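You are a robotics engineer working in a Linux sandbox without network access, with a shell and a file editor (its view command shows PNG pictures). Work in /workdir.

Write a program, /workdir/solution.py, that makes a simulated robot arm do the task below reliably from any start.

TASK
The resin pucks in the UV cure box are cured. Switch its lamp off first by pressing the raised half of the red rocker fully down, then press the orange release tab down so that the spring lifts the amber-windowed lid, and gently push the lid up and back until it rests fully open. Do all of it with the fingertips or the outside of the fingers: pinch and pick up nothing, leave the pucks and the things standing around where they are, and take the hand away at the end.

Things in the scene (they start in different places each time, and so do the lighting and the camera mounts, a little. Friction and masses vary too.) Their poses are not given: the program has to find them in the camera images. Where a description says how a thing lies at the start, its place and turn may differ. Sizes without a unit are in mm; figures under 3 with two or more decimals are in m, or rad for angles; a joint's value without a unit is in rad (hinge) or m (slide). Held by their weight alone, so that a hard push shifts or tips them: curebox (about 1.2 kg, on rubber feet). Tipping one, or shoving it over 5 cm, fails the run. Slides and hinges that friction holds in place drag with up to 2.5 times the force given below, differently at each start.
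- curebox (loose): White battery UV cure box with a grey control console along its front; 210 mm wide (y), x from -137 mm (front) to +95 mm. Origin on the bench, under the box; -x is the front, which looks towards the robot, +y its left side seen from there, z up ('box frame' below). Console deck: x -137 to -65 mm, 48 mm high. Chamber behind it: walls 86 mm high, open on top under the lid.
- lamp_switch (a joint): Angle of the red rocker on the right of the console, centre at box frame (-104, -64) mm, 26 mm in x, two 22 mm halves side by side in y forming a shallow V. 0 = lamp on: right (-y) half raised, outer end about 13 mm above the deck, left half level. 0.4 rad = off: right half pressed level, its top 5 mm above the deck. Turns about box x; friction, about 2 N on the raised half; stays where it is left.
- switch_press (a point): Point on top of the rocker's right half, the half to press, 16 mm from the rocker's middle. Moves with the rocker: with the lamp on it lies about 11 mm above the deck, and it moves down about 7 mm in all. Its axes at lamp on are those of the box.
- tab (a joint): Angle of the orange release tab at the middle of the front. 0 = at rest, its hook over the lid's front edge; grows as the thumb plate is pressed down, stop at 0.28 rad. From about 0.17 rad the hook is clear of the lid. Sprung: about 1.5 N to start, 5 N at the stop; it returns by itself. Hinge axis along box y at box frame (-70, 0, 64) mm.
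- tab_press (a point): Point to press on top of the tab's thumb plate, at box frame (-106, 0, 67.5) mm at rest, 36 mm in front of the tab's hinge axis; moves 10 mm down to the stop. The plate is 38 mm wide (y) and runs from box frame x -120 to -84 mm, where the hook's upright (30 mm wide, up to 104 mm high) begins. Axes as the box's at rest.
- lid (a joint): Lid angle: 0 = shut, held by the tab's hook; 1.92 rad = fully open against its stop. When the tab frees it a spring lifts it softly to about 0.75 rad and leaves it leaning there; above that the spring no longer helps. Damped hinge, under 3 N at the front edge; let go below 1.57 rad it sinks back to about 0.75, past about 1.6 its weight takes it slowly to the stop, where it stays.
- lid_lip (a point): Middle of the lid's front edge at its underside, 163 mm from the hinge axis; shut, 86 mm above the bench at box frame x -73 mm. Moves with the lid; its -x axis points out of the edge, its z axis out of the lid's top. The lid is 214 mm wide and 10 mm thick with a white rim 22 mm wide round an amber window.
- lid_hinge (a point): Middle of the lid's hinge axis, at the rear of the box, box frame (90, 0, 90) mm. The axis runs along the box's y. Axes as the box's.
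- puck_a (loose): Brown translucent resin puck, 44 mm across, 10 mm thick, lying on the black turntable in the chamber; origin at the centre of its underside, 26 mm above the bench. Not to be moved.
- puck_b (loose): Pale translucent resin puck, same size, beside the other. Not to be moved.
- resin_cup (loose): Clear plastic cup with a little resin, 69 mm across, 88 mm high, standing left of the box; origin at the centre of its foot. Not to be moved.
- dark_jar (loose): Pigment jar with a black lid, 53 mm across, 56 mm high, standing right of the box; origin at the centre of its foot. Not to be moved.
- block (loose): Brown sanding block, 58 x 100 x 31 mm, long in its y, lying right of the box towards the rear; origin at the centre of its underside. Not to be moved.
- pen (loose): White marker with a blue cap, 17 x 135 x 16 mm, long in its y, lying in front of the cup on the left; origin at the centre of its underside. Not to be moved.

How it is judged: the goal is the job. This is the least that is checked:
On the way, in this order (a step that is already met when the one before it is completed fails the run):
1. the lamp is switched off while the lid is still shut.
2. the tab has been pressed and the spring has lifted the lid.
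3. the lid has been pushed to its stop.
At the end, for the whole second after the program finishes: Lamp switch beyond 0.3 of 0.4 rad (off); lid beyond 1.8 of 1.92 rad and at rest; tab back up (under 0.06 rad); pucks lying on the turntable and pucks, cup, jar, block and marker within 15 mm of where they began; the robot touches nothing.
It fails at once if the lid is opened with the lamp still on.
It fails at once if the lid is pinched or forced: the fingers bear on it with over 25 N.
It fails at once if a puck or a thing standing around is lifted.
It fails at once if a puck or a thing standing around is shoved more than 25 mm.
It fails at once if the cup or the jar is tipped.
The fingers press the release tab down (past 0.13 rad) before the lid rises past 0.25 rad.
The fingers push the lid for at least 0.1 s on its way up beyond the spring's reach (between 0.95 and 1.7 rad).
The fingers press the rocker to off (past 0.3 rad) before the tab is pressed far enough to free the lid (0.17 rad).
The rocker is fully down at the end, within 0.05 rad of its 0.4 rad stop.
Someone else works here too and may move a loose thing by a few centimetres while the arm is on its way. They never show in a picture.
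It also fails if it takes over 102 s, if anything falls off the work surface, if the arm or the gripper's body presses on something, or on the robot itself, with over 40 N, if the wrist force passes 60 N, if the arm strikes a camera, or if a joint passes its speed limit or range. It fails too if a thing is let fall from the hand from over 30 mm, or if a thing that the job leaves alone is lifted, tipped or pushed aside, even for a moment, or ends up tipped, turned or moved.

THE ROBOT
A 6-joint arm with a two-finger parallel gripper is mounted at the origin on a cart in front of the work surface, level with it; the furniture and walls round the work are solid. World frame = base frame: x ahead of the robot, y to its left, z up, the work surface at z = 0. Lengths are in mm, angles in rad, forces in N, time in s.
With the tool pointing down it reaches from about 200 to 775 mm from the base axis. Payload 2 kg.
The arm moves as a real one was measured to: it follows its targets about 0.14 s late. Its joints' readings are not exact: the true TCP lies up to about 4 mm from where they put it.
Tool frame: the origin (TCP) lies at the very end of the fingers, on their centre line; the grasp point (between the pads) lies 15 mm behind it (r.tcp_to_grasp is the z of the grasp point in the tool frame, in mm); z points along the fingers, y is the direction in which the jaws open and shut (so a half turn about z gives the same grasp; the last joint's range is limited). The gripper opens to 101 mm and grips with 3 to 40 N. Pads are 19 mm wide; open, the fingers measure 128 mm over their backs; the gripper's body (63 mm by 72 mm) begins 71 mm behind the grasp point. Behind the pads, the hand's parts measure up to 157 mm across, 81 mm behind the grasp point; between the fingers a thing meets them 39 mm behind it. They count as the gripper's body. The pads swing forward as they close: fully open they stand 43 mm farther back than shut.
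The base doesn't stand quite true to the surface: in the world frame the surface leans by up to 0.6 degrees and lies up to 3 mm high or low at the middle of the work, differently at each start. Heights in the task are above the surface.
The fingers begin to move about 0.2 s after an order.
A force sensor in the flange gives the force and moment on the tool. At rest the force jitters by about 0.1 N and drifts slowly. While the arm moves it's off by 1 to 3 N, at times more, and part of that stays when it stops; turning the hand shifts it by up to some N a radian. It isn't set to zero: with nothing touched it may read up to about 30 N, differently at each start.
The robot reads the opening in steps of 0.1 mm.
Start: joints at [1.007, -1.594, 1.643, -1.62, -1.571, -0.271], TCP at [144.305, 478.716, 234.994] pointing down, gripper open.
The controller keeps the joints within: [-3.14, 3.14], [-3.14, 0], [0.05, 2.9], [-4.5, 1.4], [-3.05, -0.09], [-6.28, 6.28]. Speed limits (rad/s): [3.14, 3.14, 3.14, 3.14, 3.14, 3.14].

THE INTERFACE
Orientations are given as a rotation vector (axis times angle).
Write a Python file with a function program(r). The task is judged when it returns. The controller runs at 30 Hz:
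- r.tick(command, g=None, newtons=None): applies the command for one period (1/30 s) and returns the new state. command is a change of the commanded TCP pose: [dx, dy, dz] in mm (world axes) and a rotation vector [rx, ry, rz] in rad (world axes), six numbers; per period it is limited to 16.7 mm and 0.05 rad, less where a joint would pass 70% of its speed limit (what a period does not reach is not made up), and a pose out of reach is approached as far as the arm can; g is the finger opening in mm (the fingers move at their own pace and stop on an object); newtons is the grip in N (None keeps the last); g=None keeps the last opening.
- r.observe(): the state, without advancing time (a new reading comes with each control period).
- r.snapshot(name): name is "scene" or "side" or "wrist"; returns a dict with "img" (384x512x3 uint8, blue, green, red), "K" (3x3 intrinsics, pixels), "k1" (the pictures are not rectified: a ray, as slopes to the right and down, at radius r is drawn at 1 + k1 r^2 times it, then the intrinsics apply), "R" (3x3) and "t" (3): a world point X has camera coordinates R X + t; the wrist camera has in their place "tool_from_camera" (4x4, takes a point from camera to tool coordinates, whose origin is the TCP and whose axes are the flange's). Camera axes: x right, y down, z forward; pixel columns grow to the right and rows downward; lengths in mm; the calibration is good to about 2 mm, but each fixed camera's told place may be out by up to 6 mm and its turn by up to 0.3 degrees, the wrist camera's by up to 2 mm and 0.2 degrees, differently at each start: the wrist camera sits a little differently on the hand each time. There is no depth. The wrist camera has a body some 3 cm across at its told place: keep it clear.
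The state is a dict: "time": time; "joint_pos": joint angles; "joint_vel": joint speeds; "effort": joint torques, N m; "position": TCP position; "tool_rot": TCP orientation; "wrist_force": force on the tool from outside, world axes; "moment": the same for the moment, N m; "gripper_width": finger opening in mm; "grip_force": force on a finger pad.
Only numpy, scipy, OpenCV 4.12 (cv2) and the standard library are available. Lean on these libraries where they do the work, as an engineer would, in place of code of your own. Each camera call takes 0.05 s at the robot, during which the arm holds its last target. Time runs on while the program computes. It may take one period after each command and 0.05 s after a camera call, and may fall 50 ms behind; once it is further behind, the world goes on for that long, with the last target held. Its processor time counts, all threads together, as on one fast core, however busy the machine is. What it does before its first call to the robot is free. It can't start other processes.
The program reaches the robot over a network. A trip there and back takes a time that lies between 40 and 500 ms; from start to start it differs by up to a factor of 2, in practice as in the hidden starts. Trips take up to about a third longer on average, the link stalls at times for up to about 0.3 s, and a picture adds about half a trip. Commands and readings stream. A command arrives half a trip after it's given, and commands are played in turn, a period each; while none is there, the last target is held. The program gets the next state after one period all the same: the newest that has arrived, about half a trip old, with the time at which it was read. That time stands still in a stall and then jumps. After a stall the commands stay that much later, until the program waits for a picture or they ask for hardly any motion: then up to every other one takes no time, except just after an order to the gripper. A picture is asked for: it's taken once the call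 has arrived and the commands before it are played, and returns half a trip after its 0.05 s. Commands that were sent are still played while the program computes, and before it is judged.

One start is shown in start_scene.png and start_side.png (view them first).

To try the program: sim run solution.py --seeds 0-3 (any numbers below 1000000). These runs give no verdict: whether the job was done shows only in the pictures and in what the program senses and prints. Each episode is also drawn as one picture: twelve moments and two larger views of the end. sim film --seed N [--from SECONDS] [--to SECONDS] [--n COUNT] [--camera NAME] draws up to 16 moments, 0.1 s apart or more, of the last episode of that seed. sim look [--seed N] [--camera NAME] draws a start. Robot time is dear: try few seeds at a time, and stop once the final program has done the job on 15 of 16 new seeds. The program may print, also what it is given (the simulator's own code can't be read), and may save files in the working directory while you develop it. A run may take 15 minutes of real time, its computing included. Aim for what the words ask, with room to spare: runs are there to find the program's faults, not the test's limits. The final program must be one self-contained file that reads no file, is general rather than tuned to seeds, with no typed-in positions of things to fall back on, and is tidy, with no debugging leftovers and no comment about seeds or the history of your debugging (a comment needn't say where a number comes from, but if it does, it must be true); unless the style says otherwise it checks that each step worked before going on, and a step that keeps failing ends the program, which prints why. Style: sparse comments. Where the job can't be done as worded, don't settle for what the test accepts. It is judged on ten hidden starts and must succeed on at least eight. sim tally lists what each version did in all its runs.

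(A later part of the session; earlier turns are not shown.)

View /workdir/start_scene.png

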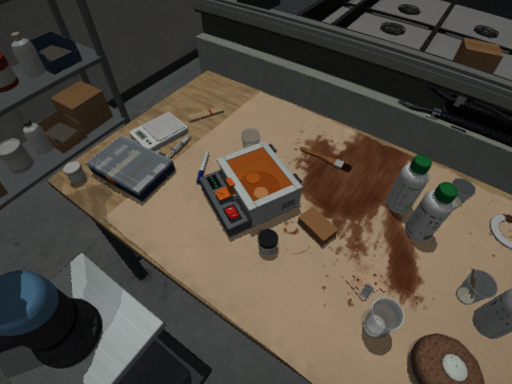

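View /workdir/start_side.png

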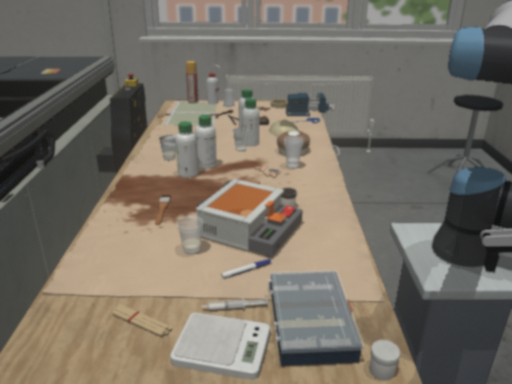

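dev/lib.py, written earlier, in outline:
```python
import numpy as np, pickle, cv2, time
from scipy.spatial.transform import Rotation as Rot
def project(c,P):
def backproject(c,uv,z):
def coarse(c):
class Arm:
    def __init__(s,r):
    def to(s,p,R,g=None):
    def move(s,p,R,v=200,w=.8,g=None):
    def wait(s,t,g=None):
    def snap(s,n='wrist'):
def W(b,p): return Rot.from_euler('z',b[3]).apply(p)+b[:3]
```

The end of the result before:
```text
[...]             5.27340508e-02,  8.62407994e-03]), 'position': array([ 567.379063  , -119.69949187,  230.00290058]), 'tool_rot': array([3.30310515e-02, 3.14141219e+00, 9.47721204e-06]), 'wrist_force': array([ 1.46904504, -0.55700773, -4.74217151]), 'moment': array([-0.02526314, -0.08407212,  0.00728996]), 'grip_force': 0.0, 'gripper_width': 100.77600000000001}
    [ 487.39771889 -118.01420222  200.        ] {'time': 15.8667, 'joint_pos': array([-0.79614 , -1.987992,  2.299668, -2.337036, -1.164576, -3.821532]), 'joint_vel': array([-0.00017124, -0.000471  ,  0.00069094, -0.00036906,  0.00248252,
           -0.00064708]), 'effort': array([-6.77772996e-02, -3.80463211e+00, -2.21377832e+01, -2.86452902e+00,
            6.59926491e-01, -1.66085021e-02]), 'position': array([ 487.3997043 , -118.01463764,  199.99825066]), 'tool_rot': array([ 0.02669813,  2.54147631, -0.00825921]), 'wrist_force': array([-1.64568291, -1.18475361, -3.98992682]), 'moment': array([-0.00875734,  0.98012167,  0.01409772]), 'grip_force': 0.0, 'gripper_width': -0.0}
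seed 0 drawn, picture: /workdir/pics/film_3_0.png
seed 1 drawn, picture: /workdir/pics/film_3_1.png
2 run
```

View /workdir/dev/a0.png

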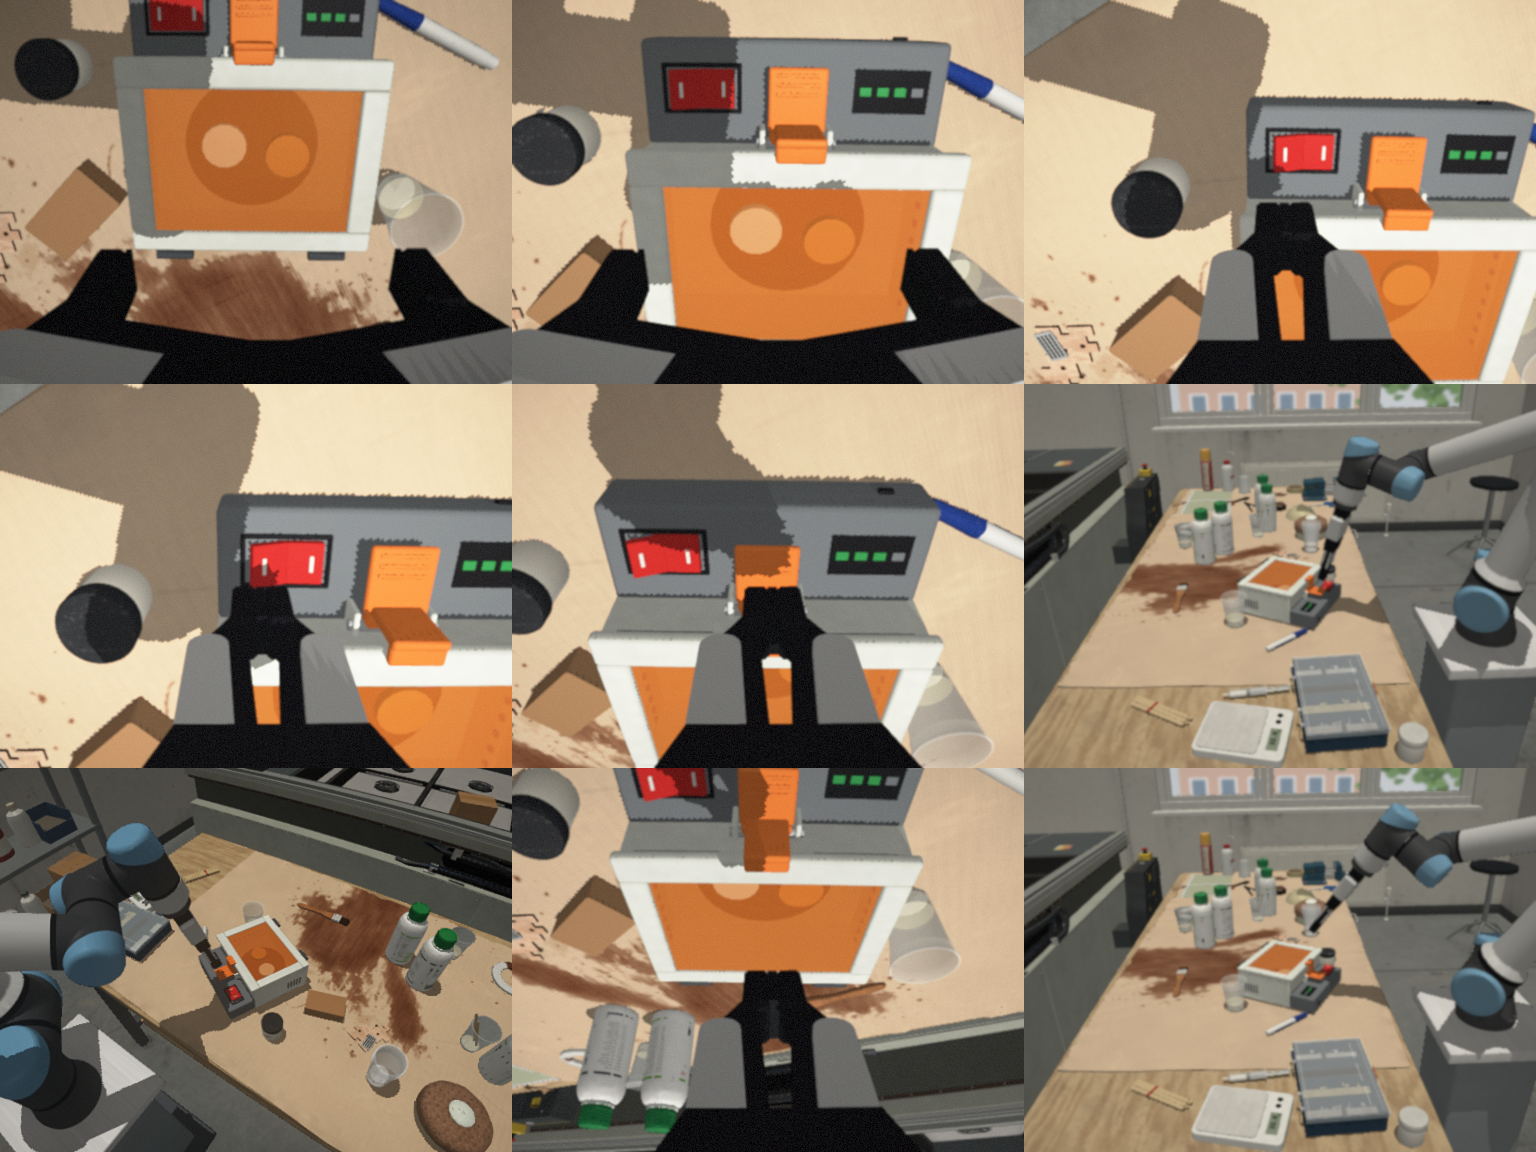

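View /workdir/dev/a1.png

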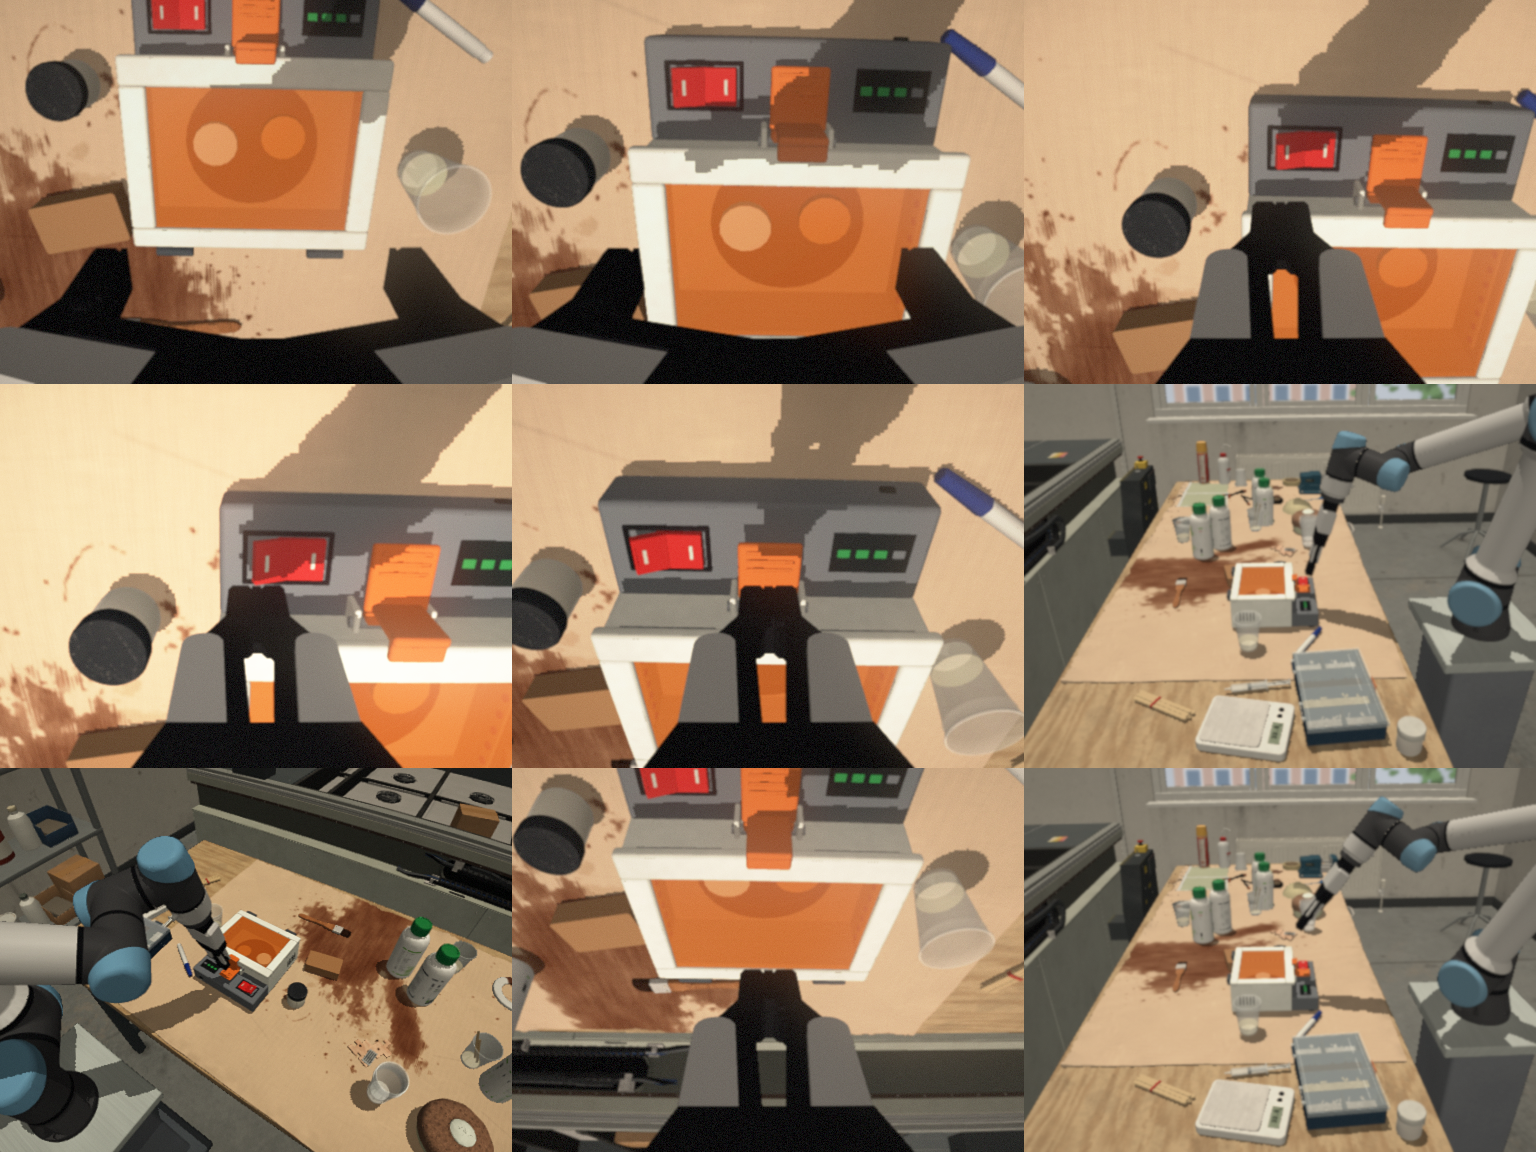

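```bash
cd /workdir; cat > dev/t2.py <<'E'
import sys; sys.path.insert(0,'dev')
from lib import *
import glob
from scipy.optimize import least_squares
from scipy.ndimage import map_coordinates, gaussian_filter1d
def sat(img):
    f=img.astype('f4'); return (f[...,2]-f[...,0])/(f[...,2]+f[...,0]+20)
def edges(m):
    x0,x1,w,zw,tx,tw=m
    return [((x0,-w+8,zw),(x0,-25,zw),(-1,0,0)),((x0,25,zw),(x0,w-8,zw),(-1,0,0)),((x1,-w+8,zw),(x1,w-8,zw),(1,0,0)),((x0+8,w,zw),(x1-8,w,zw),(0,1,0)),((x0+8,-w,zw),(x1-8,-w,zw),(0,-1,0)),
     ((tx,-15,67.5),(tx,15,67.5),(-1,0,0)),((-117,tw,67.5),(-100,tw,67.5),(0,1,0)),((-117,-tw,67.5),(-100,-tw,67.5),(0,-1,0))]
def pts(m):
    E=edges(m); return np.vstack([np.linspace(a,b,10) for a,b,n in E]),np.vstack([[n]*10 for a,b,n in E])
m=np.array([-51,68,85,96,-120,19.])
for f in sorted(glob.glob('dev/q_*.pkl')):
    b,D,L=pickle.load(open(f,'rb')); V=[D[i] for i in (1,2,3,4,5,8)]
    for it,rad in enumerate((14,8,5)):
        obs=[]
        for c in V:
            P,N=pts(m); uv=project(c,W(b,P)); n=project(c,W(b,P+N))-uv; T=np.cross(N,[0,0,1]); t=project(c,W(b,P+T))-uv; t/=np.linalg.norm(t,axis=1)[:,None]
            n=n-t*(n*t).sum(1)[:,None]; n/=np.linalg.norm(n,axis=1)[:,None]
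            s=np.arange(-rad,rad+.1,.25); q=uv[:,None]+n[:,None]*s[:,None]
            im=c['img'].astype('f4')
            pr=map_coordinates(im[...,2]-im[...,0],[q[...,1],q[...,0]],order=1,cval=np.nan); lum=map_coordinates(im[...,2],[q[...,1],q[...,0]],order=1)
            g=-gaussian_filter1d(pr,3,order=1,axis=1)*4; k=np.nan_to_num(g).argmax(1); ok=(g.max(1)>12)&(lum.min(1)>40)
            obs.append((q[np.arange(len(k)),k],n,ok))
        def res(x,each=False):
            P,N=pts(m); R=[np.where(ok,((project(c,W(x,P))-q)*n).sum(1),np.nan) for c,(q,n,ok) in zip(V,obs)]
            return R if each else np.nan_to_num(np.concatenate(R))
        b=least_squares(res,b,loss='soft_l1',f_scale=.5).x
    print(b); np.set_printoptions(precision=2,suppress=True)
    for r_ in res(b,True): print(np.nanmedian(r_.reshape(-1,10),axis=1))
    out=[]
    for c,z in ((V[1],53),(V[2],53),(V[1],67.5)):
        xs,ys=np.meshgrid(np.arange(-145,-60,.125),np.arange(-110,90,.125),indexing='ij')
        uv=project(c,W(b,np.stack([xs,ys,xs*0+z],-1).reshape(-1,3))).reshape(*xs.shape,2).astype('f4')
        o=cv2.remap(c['img'],uv[...,0],uv[...,1],cv2.INTER_CUBIC)
        for x in range(-140,-60,10): o[int((x+145)*8),::4]=255
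        for y in range(-110,90,10): o[::4,int((y+110)*8)]=255
        out.append(o)
    cv2.imwrite('dev/a.png',np.vstack(out))
    # finger tips
    for c in V[2:4]:
        T=np.linalg.inv(c['tool_from_camera']); cc=dict(c,R=T[:3,:3],t=T[:3,3])
        print(project(cc,np.array([[9.5,0,0],[9.5,-13,0],[9.5,13,0]])))
        g=c['img'].max(2)
        for v in (202,204,206,208,212,216,220): 
            d=np.where(g[v,215:310]<35)[0]+215; print(v,d[[0,-1]] if len(d) else None,end='; ')
        print()
E
python dev/t2.py 2>&1 | grep -v -i warn
```

View /workdir/dev/a.png

```text
  for r_ in res(b,True): print(np.nanmedian(r_.reshape(-1,10),axis=1))
[ 5.24943824e+02 -1.80221268e+02 -4.25487407e-01 -5.08311674e-01]
[-0.02  0.47 -3.83  0.02  0.78   nan -0.5   0.51]
[-0.56 -0.06 -3.67  0.8   0.29 -3.4  -0.24  0.  ]
[ 0.8   1.43 -3.41  1.57   nan -2.29  0.29 -0.77]
[ 1.15  1.65   nan   nan   nan -3.31 -0.18 -1.04]
[ 0.39  1.39   nan  1.06  0.18 -4.09  0.76 -0.86]
[ 0.29  1.41 -1.18 -0.46  1.54   nan -0.99  0.76]
[[260.58 199.12]
 [233.67 199.14]
 [287.45 199.1 ]]
202 None; 204 [236 284]; 206 [234 286]; 208 [234 286]; 212 [233 288]; 216 [233 288]; 220 [233 289]; 
[[260.58 199.12]
 [233.67 199.14]
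 [287.45 199.1 ]]
202 [240 283]; 204 [236 285]; 206 [233 286]; 208 [233 286]; 212 [233 287]; 216 [232 288]; 220 [232 289]; 
[ 575.57 -122.18   -3.36   -0.04]
[ 0.02 -0.01 -3.49  0.49  1.05   nan -0.51  0.76]
[-0.51 -0.28 -2.96  1.26  0.31 -3.49  0.    0.26]
[ 0.98  1.21 -2.95  2.27 -0.72 -2.01  0.52 -0.63]
[ 1.21  1.44   nan   nan -0.72 -3.02 -0.21 -0.89]
[ 0.45  1.18   nan  1.51  0.32 -4.04  0.5  -0.48]
[ 0.71  1.32 -1.2  -0.37  1.55   nan -1.25  1.27]
[[260.58 199.12]
 [233.68 199.13]
 [287.46 199.1 ]]
202 None; 204 [237 272]; 206 [231 271]; 208 [236 275]; 212 [231 271]; 216 [230 273]; 220 [230 276]; 
[[260.58 199.12]
 [233.68 199.13]
 [287.46 199.1 ]]
202 None; 204 None; 206 None; 208 None; 212 None; 216 None; 220 [279 279];
```

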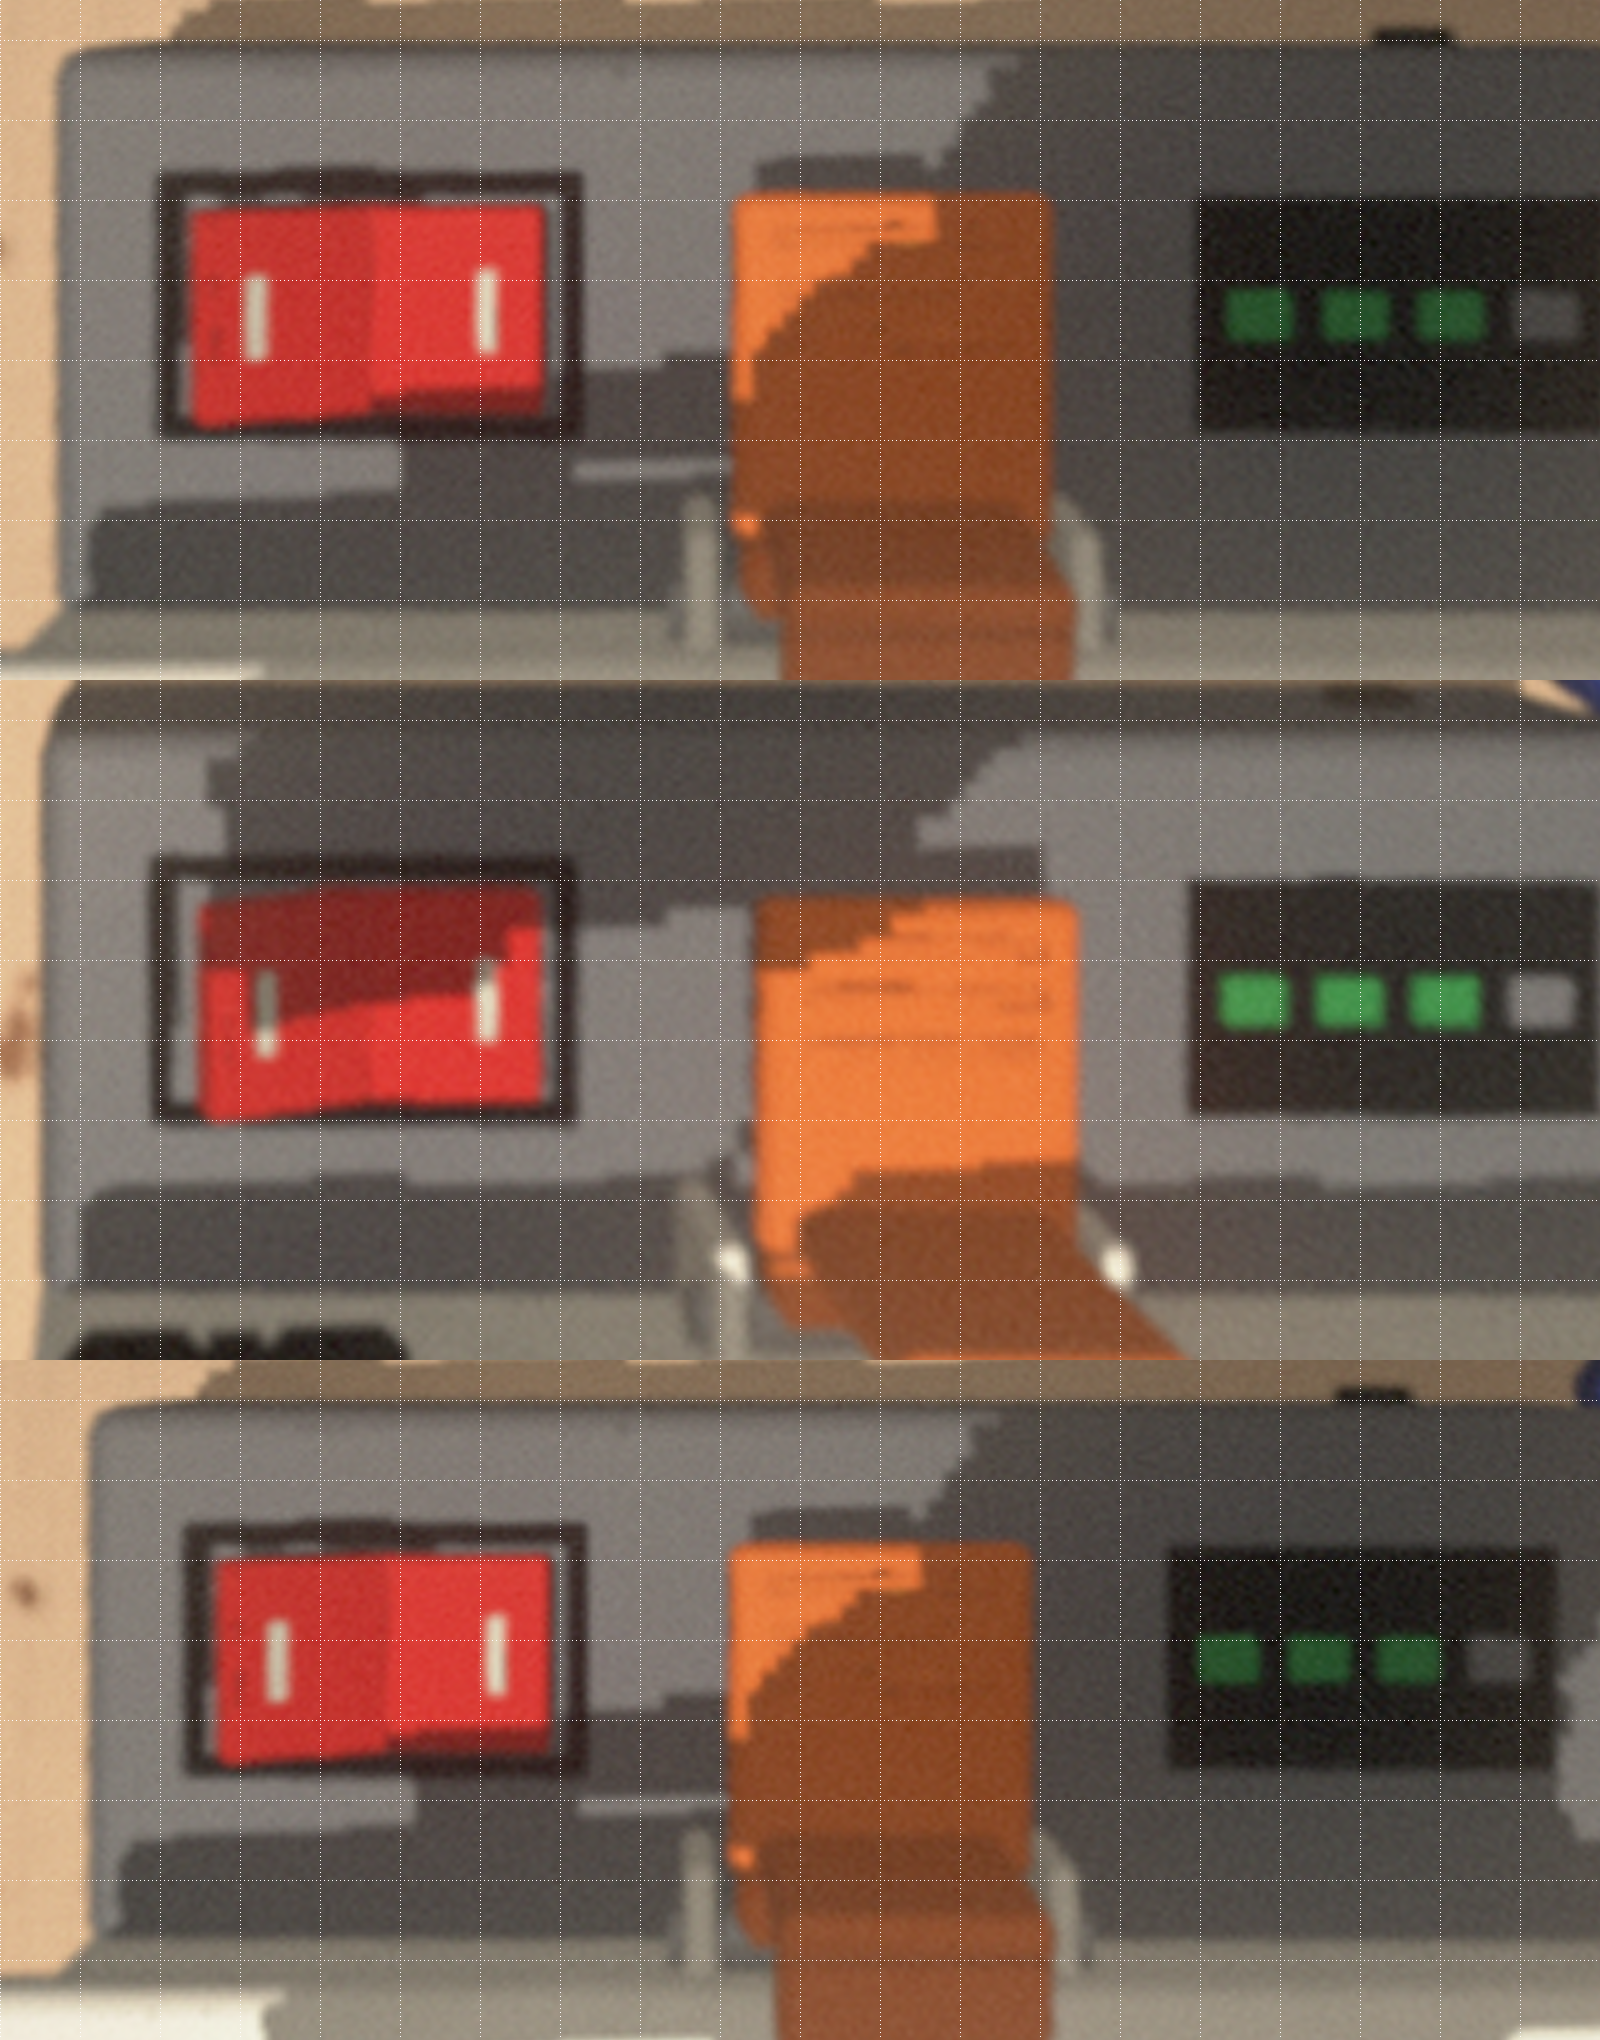

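```bash
cd /workdir; cat >> dev/lib.py <<'E'
from scipy.optimize import least_squares
from scipy.ndimage import map_coordinates, gaussian_filter1d
def edges(m):
    x0,x1,w,zw,tx,tw=m
    return [((x0,-w+8,zw),(x0,-25,zw),(-1,0,0)),((x0,25,zw),(x0,w-8,zw),(-1,0,0)),((x1,-w+8,zw),(x1,w-8,zw),(1,0,0)),((x0+8,w,zw),(x1-8,w,zw),(0,1,0)),((x0+8,-w,zw),(x1-8,-w,zw),(0,-1,0)),
     ((tx,-15,63.5),(tx,15,63.5),(-1,0,0)),((-117,tw,67.5),(-100,tw,67.5),(0,1,0)),((-117,-tw,67.5),(-100,-tw,67.5),(0,-1,0))]
def pts(m):
    E=edges(m); return np.vstack([np.linspace(a,b,10) for a,b,n in E]),np.vstack([[n]*10 for a,b,n in E])
M=np.array([-51,72,85,96,-120,19.])
def measure(c,b,m,rad):
    P,N=pts(m); uv=project(c,W(b,P)); n=project(c,W(b,P+N))-uv; T=np.cross(N,[0,0,1]); t=project(c,W(b,P+T))-uv; t/=np.linalg.norm(t,axis=1)[:,None]
    n=n-t*(n*t).sum(1)[:,None]; n/=np.linalg.norm(n,axis=1)[:,None]
    s=np.arange(-rad,rad+.1,.25); q=uv[:,None]+n[:,None]*s[:,None]
    im=c['img'].astype('f4')
    pr=map_coordinates(im[...,2]-im[...,0],[q[...,1],q[...,0]],order=1,cval=np.nan); lum=map_coordinates(im[...,2],[q[...,1],q[...,0]],order=1)
    g=-gaussian_filter1d(pr,3,order=1,axis=1)*4; k=np.nan_to_num(g).argmax(1); ok=(g.max(1)>12)&(lum.min(1)>40)
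    return q[np.arange(len(k)),k],n,ok
def fit(c,b):
    for rad in (14,8,5):
        q,n,ok=measure(c,b,M,rad); P,N=pts(M)
        b=least_squares(lambda x:((project(c,W(x,P))-q)*n).sum(1)[ok],b,loss='soft_l1',f_scale=.5).x
    return b
E
cat dev/lib.py > dev/probe.py; cat >> dev/probe.py <<'E'
def press(a,depth,lim):
    a.wait(1.); f0=np.mean([l[7:10] for l in a.log[-8:]],0); z0=a.p[2]; i0=len(a.log)
    while a.s['wrist_force'][2]-f0[2]<lim and a.p[2]>z0-depth:
        z=max(a.p[2]-.15,a.s['position'][2]-1.0); a.to(np.r_[a.p[:2],min(z,a.p[2])],a.R)
    a.wait(1)
    for l in a.log[i0::6]: print(np.round(np.r_[l[0],l[3],l[6],l[7:10]-f0],2))
def program(r):
    a=Arm(r); sc=a.snap('scene'); b=coarse(sc); D=[sc]
    a.move(W(b,[-55,0,210]),hand(b,0),w=.6); a.wait(.5); D.append(a.snap()); b=fit(D[-1],b); print(b)
    a.move(W(b,[-104,-82,110]),hand(b,0),g=0); a.wait(.5); D.append(a.snap())
    a.move(W(b,[-104,-82,67]),hand(b,0),v=60); press(a,19,8)
    a.move(W(b,[-104,-82,110]),hand(b,0)); a.wait(.5); D.append(a.snap())
    a.move(W(b,[-120,0,125]),hand(b,.25)); a.wait(.5); D.append(a.snap())
    a.move(W(b,[-108,0,76]),hand(b,.25),v=60); press(a,24,8); D.append(a.snap())
    a.move(W(b,[-120,0,125]),hand(b,.25))
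    a.move(W(b,[-130,0,170]),hand(b,.6)); a.wait(.5); D+=[a.snap(),a.snap('side'),a.snap('scene')]
    def arc(t): return W(b,np.array([90-145*np.cos(t)-4*np.sin(t)-9.5*np.cos(.6),0,90+145*np.sin(t)-4*np.cos(t)-9.5*np.sin(.6)]))
    a.move(arc(.55),a.R,v=80); a.wait(1); D.append(a.snap());f0=a.s['wrist_force']; i0=len(a.log)
    for t in np.arange(.55,1.85,.2/30): a.to(arc(t),a.R)
    a.wait(1)
    for l in a.log[i0::8]: print(np.round(np.r_[l[0],l[4:7],l[7:10]-f0],2))
    D.append(a.snap())
    a.move(W(b,[-60,0,260]),a.R); a.wait(.5); D+=[a.snap(),a.snap('side'),a.snap('scene')]
    pickle.dump((b,D,np.array(a.log)),open('/workdir/dev/r_%d.pkl'%(abs(sc['t'][0])*1000),'wb'))
np.set_printoptions(suppress=True)
E
sim run dev/probe.py --seeds 2; cat > dev/show.py <<'E'
import pickle,cv2,sys,numpy as np
b,D,L=pickle.load(open(sys.argv[1],'rb'));I=[c['img'] for c in D[1:]]
while len(I)%4:I.append(I[0]*0)
cv2.imwrite('dev/a.png',np.vstack([np.hstack(I[i:i+4]) for i in range(0,len(I),4)]))
E
python dev/show.py dev/r_*.pkl
```

View /workdir/dev/a.png

```text
seed 2: ran (54.07 s)
  peaks (forces smoothed over 0.04 s; joint_speed as a share of its limit): {'wrist_N': 17.5, 'joint_speed': 0.46}
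  printed:
    581.5260009765625 -128.5559844970703 166.63259887695312 118.74761962890625 -0.4610665547807478
    [ 577.40076814 -130.20866755   -4.54838193   -0.47461123]
    [ 8.56 62.3  62.46  0.15 -0.14  0.04]
    [ 8.74 61.46 62.46  0.14  0.01 -0.14]
    [ 8.94 61.45 62.46  0.08 -0.09  0.09]
    [ 9.18 61.07 61.83  0.15 -0.27 -0.22]
    [ 9.38 60.5  61.48  0.02 -0.39 -0.19]
    [ 9.57 60.4  61.33 -0.13 -0.66 -0.09]
    [ 9.78 59.8  60.71  0.18 -0.33 -0.01]
    [ 9.98 59.51 60.48  0.34 -0.57 -0.1 ]
    [10.18 59.22 60.11  0.16  0.04 -0.24]
    [10.36 58.72 59.67  0.4  -0.52 -0.27]
    [10.58 58.46 59.41  0.36 -0.42 -0.42]
    [10.78 58.04 58.96  0.43 -0.05 -0.17]
    [10.96 57.69 58.61  0.5  -0.76 -0.43]
    [11.18 57.44 58.37 -0.29 -0.26  2.05]
    [11.38 57.12 58.03 -1.26 -0.72  3.22]
    [11.58 56.78 57.73 -1.51 -1.24  3.47]
    [11.76 56.57 57.51 -1.7  -1.19  3.77]
    [11.97 56.21 57.17 -2.17 -1.75  4.25]
    [12.16 55.97 56.91 -2.43 -2.09  3.97]
    [12.37 55.71 56.64 -2.81 -2.49  4.24]
    [12.57 55.35 56.32 -2.85 -3.24  4.18]
    [12.78 55.11 56.09 -3.36 -3.25  4.53]
    [12.98 54.9  55.83 -3.52 -3.6   4.66]
    [13.16 54.61 55.55 -3.19 -3.65  4.32]
    [13.38 54.36 55.3  -2.89 -3.89  4.33]
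    [13.58 54.09 55.05 -2.62 -3.66  4.1 ]
    [13.78 53.82 54.79 -1.34 -2.95  3.92]
    [13.97 53.6  54.56 -2.01 -3.69  4.12]
    [14.18 53.34 54.3  -1.68 -3.46  3.83]
    [14.37 53.09 54.06 -1.52 -3.2   3.44]
    [14.57 52.86 53.84 -1.15 -3.05  3.58]
    [14.76 52.59 53.56 -1.08 -3.01  3.25]
    [14.97 52.34 53.31 -1.59 -3.33  3.52]
    [15.18 52.12 53.05 -1.89 -2.91  3.2 ]
    [15.38 51.84 52.78 -1.52 -2.93  3.39]
    [15.57 51.6  52.55 -1.46 -2.5   3.88]
    [15.75 51.32 52.31 -1.67 -2.94  3.56]
    [15.96 51.08 52.05 -1.25 -2.58  3.84]
    [16.17 50.82 51.79 -1.37 -2.92  3.66]
    [16.37 50.57 51.54 -1.07 -3.07  3.61]
    [16.58 50.3  51.25 -0.91 -2.95  3.56]
    [16.77 50.03 50.99 -1.07 -3.01  2.91]
    [16.97 49.81 50.74 -0.71 -3.03  3.04]
    [17.18 49.54 50.51 -0.97 -2.72  3.02]
    [17.38 49.37 50.35 -1.71 -1.74  5.27]
    [17.58 49.23 50.18 -3.37 -0.62  9.9 ]
    [17.77 49.23 50.1  -4.67 -0.22 13.12]
    [17.95 49.23 50.06 -5.86  0.33 15.31]
    [18.18 49.23 50.04 -5.91  0.4  16.07]
    [18.38 49.23 50.04 -5.81  0.71 15.93]
    [23.53 71.3  71.46  0.28 -0.18 -0.19]
    [23.72 70.46 71.46 -0.34 -0.19 -0.32]
    [23.92 70.45 71.46 -0.28 -0.14 -0.21]
    [24.13 70.01 70.88  0.34 -0.05  0.05]
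    [24.33 69.51 70.5   0.45 -0.1  -0.13]
    [24.53 69.38 70.32  0.35 -0.22 -0.03]
    [24.73 68.81 69.72  0.38 -0.66 -0.63]
    [24.92 68.51 69.49  0.52 -0.42 -0.11]
    [25.13 68.19 69.08  0.69 -0.41 -0.27]
    [25.33 67.7  68.65  0.63 -0.39 -0.71]
    [25.52 67.46 68.4   0.35 -0.2  -0.38]
    [25.7  67.07 68.07 -0.49 -0.04  0.83]
    [25.93 66.73 67.71 -0.42  0.08  1.7 ]
    [26.12 66.49 67.44 -0.6  -0.1   1.91]
    [26.32 66.12 67.07 -1.32  0.27  1.78]
    [26.53 65.79 66.74 -1.26  0.19  1.69]
    [26.7  65.5  66.47 -1.58 -0.12  1.37]
    [26.92 65.13 66.06 -1.82  0.02  2.1 ]
    [27.13 64.82 65.76 -1.67  0.06  1.92]
    [27.33 64.49 65.39 -1.99  0.19  2.06]
    [27.53 64.12 65.07 -1.95 -0.12  1.95]
    [27.73 63.81 64.75 -1.89  0.82  2.21]
    [27.92 63.44 64.39 -1.76  0.6   1.97]
    [28.13 63.13 64.07 -1.72  0.78  2.25]
    [28.32 62.78 63.71 -1.83  0.62  2.49]
    [28.53 62.42 63.35 -1.47  0.7   2.32]
    [28.72 62.15 63.11 -1.3   0.67  2.71]
    [28.93 61.75 62.71 -1.46  0.92  2.48]
    [29.12 61.43 62.37 -1.39  0.57  2.48]
    [29.33 61.13 62.07 -1.7   0.74  2.61]
    [29.53 60.74 61.67 -1.31  0.44  1.96]
    [29.72 60.47 61.42 -1.64  0.76  2.04]
    [29.93 60.14 61.04 -1.77  0.39  1.62]
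    [30.12 59.78 60.73 -1.34  0.24  2.04]
    [30.32 59.5  60.46 -0.89  0.38  2.42]
    [30.52 59.18 60.12 -1.53  0.59  1.94]
    [30.72 58.87 59.83 -0.93  0.5   2.4 ]
    [30.93 58.63 59.55 -0.9   0.28  2.41]
    [31.12 58.29 59.26 -0.44  0.17  2.48]
    [31.33 58.01 58.97 -0.2   0.1   2.28]
    [31.52 57.76 58.72 -0.14  0.7   2.47]
    [31.73 57.45 58.41 -0.37  0.51  2.8 ]
    [31.93 57.22 58.18 -0.08  0.64  2.58]
    [32.12 56.97 57.93 -0.3   0.26  2.73]
    [32.33 56.71 57.67 -0.01  0.65  3.29]
    [32.48 56.53 57.53 -0.57  0.58  3.68]
    [32.72 56.32 57.27 -1.05  0.66  4.43]
    [32.93 56.09 57.06 -1.42  0.66  4.56]
    [33.11 55.91 56.91 -1.2   0.86  5.37]
    [33.33 55.72 56.69 -1.36  0.63  5.33]
    [33.52 55.56 56.56 -2.39  1.05  6.68]
    [33.73 55.52 56.45 -3.67  1.64  9.37]
    [33.93 55.52 56.37 -5.    1.98 11.54]
    [34.12 55.52 56.32 -5.74  2.58 12.71]
    [34.33 55.52 56.32 -5.74  2.49 12.73]
    [34.47 55.52 56.32 -5.7   2.62 12.77]
    [  41.28  538.68 -110.3   152.48    0.28    0.01    0.11]
    [  41.56  538.67 -110.3   152.47    0.13    0.02   -0.11]
    [  41.82  539.24 -110.58  153.56   -0.26    0.04   -0.74]
    [  42.09  542.63 -112.33  159.66   -0.27    0.38    0.09]
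    [  42.36  546.46 -114.3   165.86    0.53    0.02    0.5 ]
    [  42.62  550.6  -116.42  171.85   -0.29   -0.2    -1.21]
    [  42.89  555.1  -118.73  177.68    0.27    0.04   -0.58]
    [  43.13  559.28 -120.88  182.6    -0.21    0.27   -0.25]
    [  43.42  564.74 -123.68  188.38    0.85    1.56   -1.23]
    [  43.68  569.84 -126.3   193.21   -0.58    0.83   -0.58]
    [  43.8   572.21 -127.51  195.29    0.29    0.95   -0.67]
    [  44.22  579.96 -131.49  201.45   -0.5     0.27   -0.76]
    [  44.49  584.53 -133.82  204.64   -0.04    0.28   -0.54]
    [  44.76  590.51 -136.9   208.4    -0.1     0.65   -0.14]
    [  45.02  596.69 -140.07  211.83   -0.34    0.68   -1.06]
    [  45.29  603.02 -143.32  214.85   -0.4     1.27   -0.52]
    [  45.49  607.86 -145.81  216.9    -0.57    0.48   -1.03]
    [  45.8   615.45 -149.7   219.6    -1.18    0.97   -0.47]
    [  46.09  622.75 -153.48  221.68   -0.34    0.52   -0.12]
    [  46.36  629.51 -156.95  223.15   -0.1     0.54   -0.43]
    [  46.59  635.47 -160.01  224.09   -0.77   -0.13   -0.96]
    [  46.89  643.2  -163.99  224.87    0.2     0.1     0.34]
    [  47.14  649.64 -167.31  225.1    -0.49    0.38   -0.83]
    [  47.42  656.95 -171.06  224.93   -0.14   -0.08    0.44]
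    [  47.68  663.39 -174.38  224.41   -0.27    0.47    0.37]
    [  47.95  670.43 -177.99  223.41   -0.09    0.2    -0.38]
    [  48.22  677.4  -181.58  221.94    0.13    0.1    -0.18]
    [  48.49  681.56 -183.73  220.81    0.08   -0.1     0.58]
    [  48.76  681.77 -183.82  220.82    0.22   -0.02    0.15]
seed 2 drawn, picture: /workdir/pics/film_4_2.png
1 run
```

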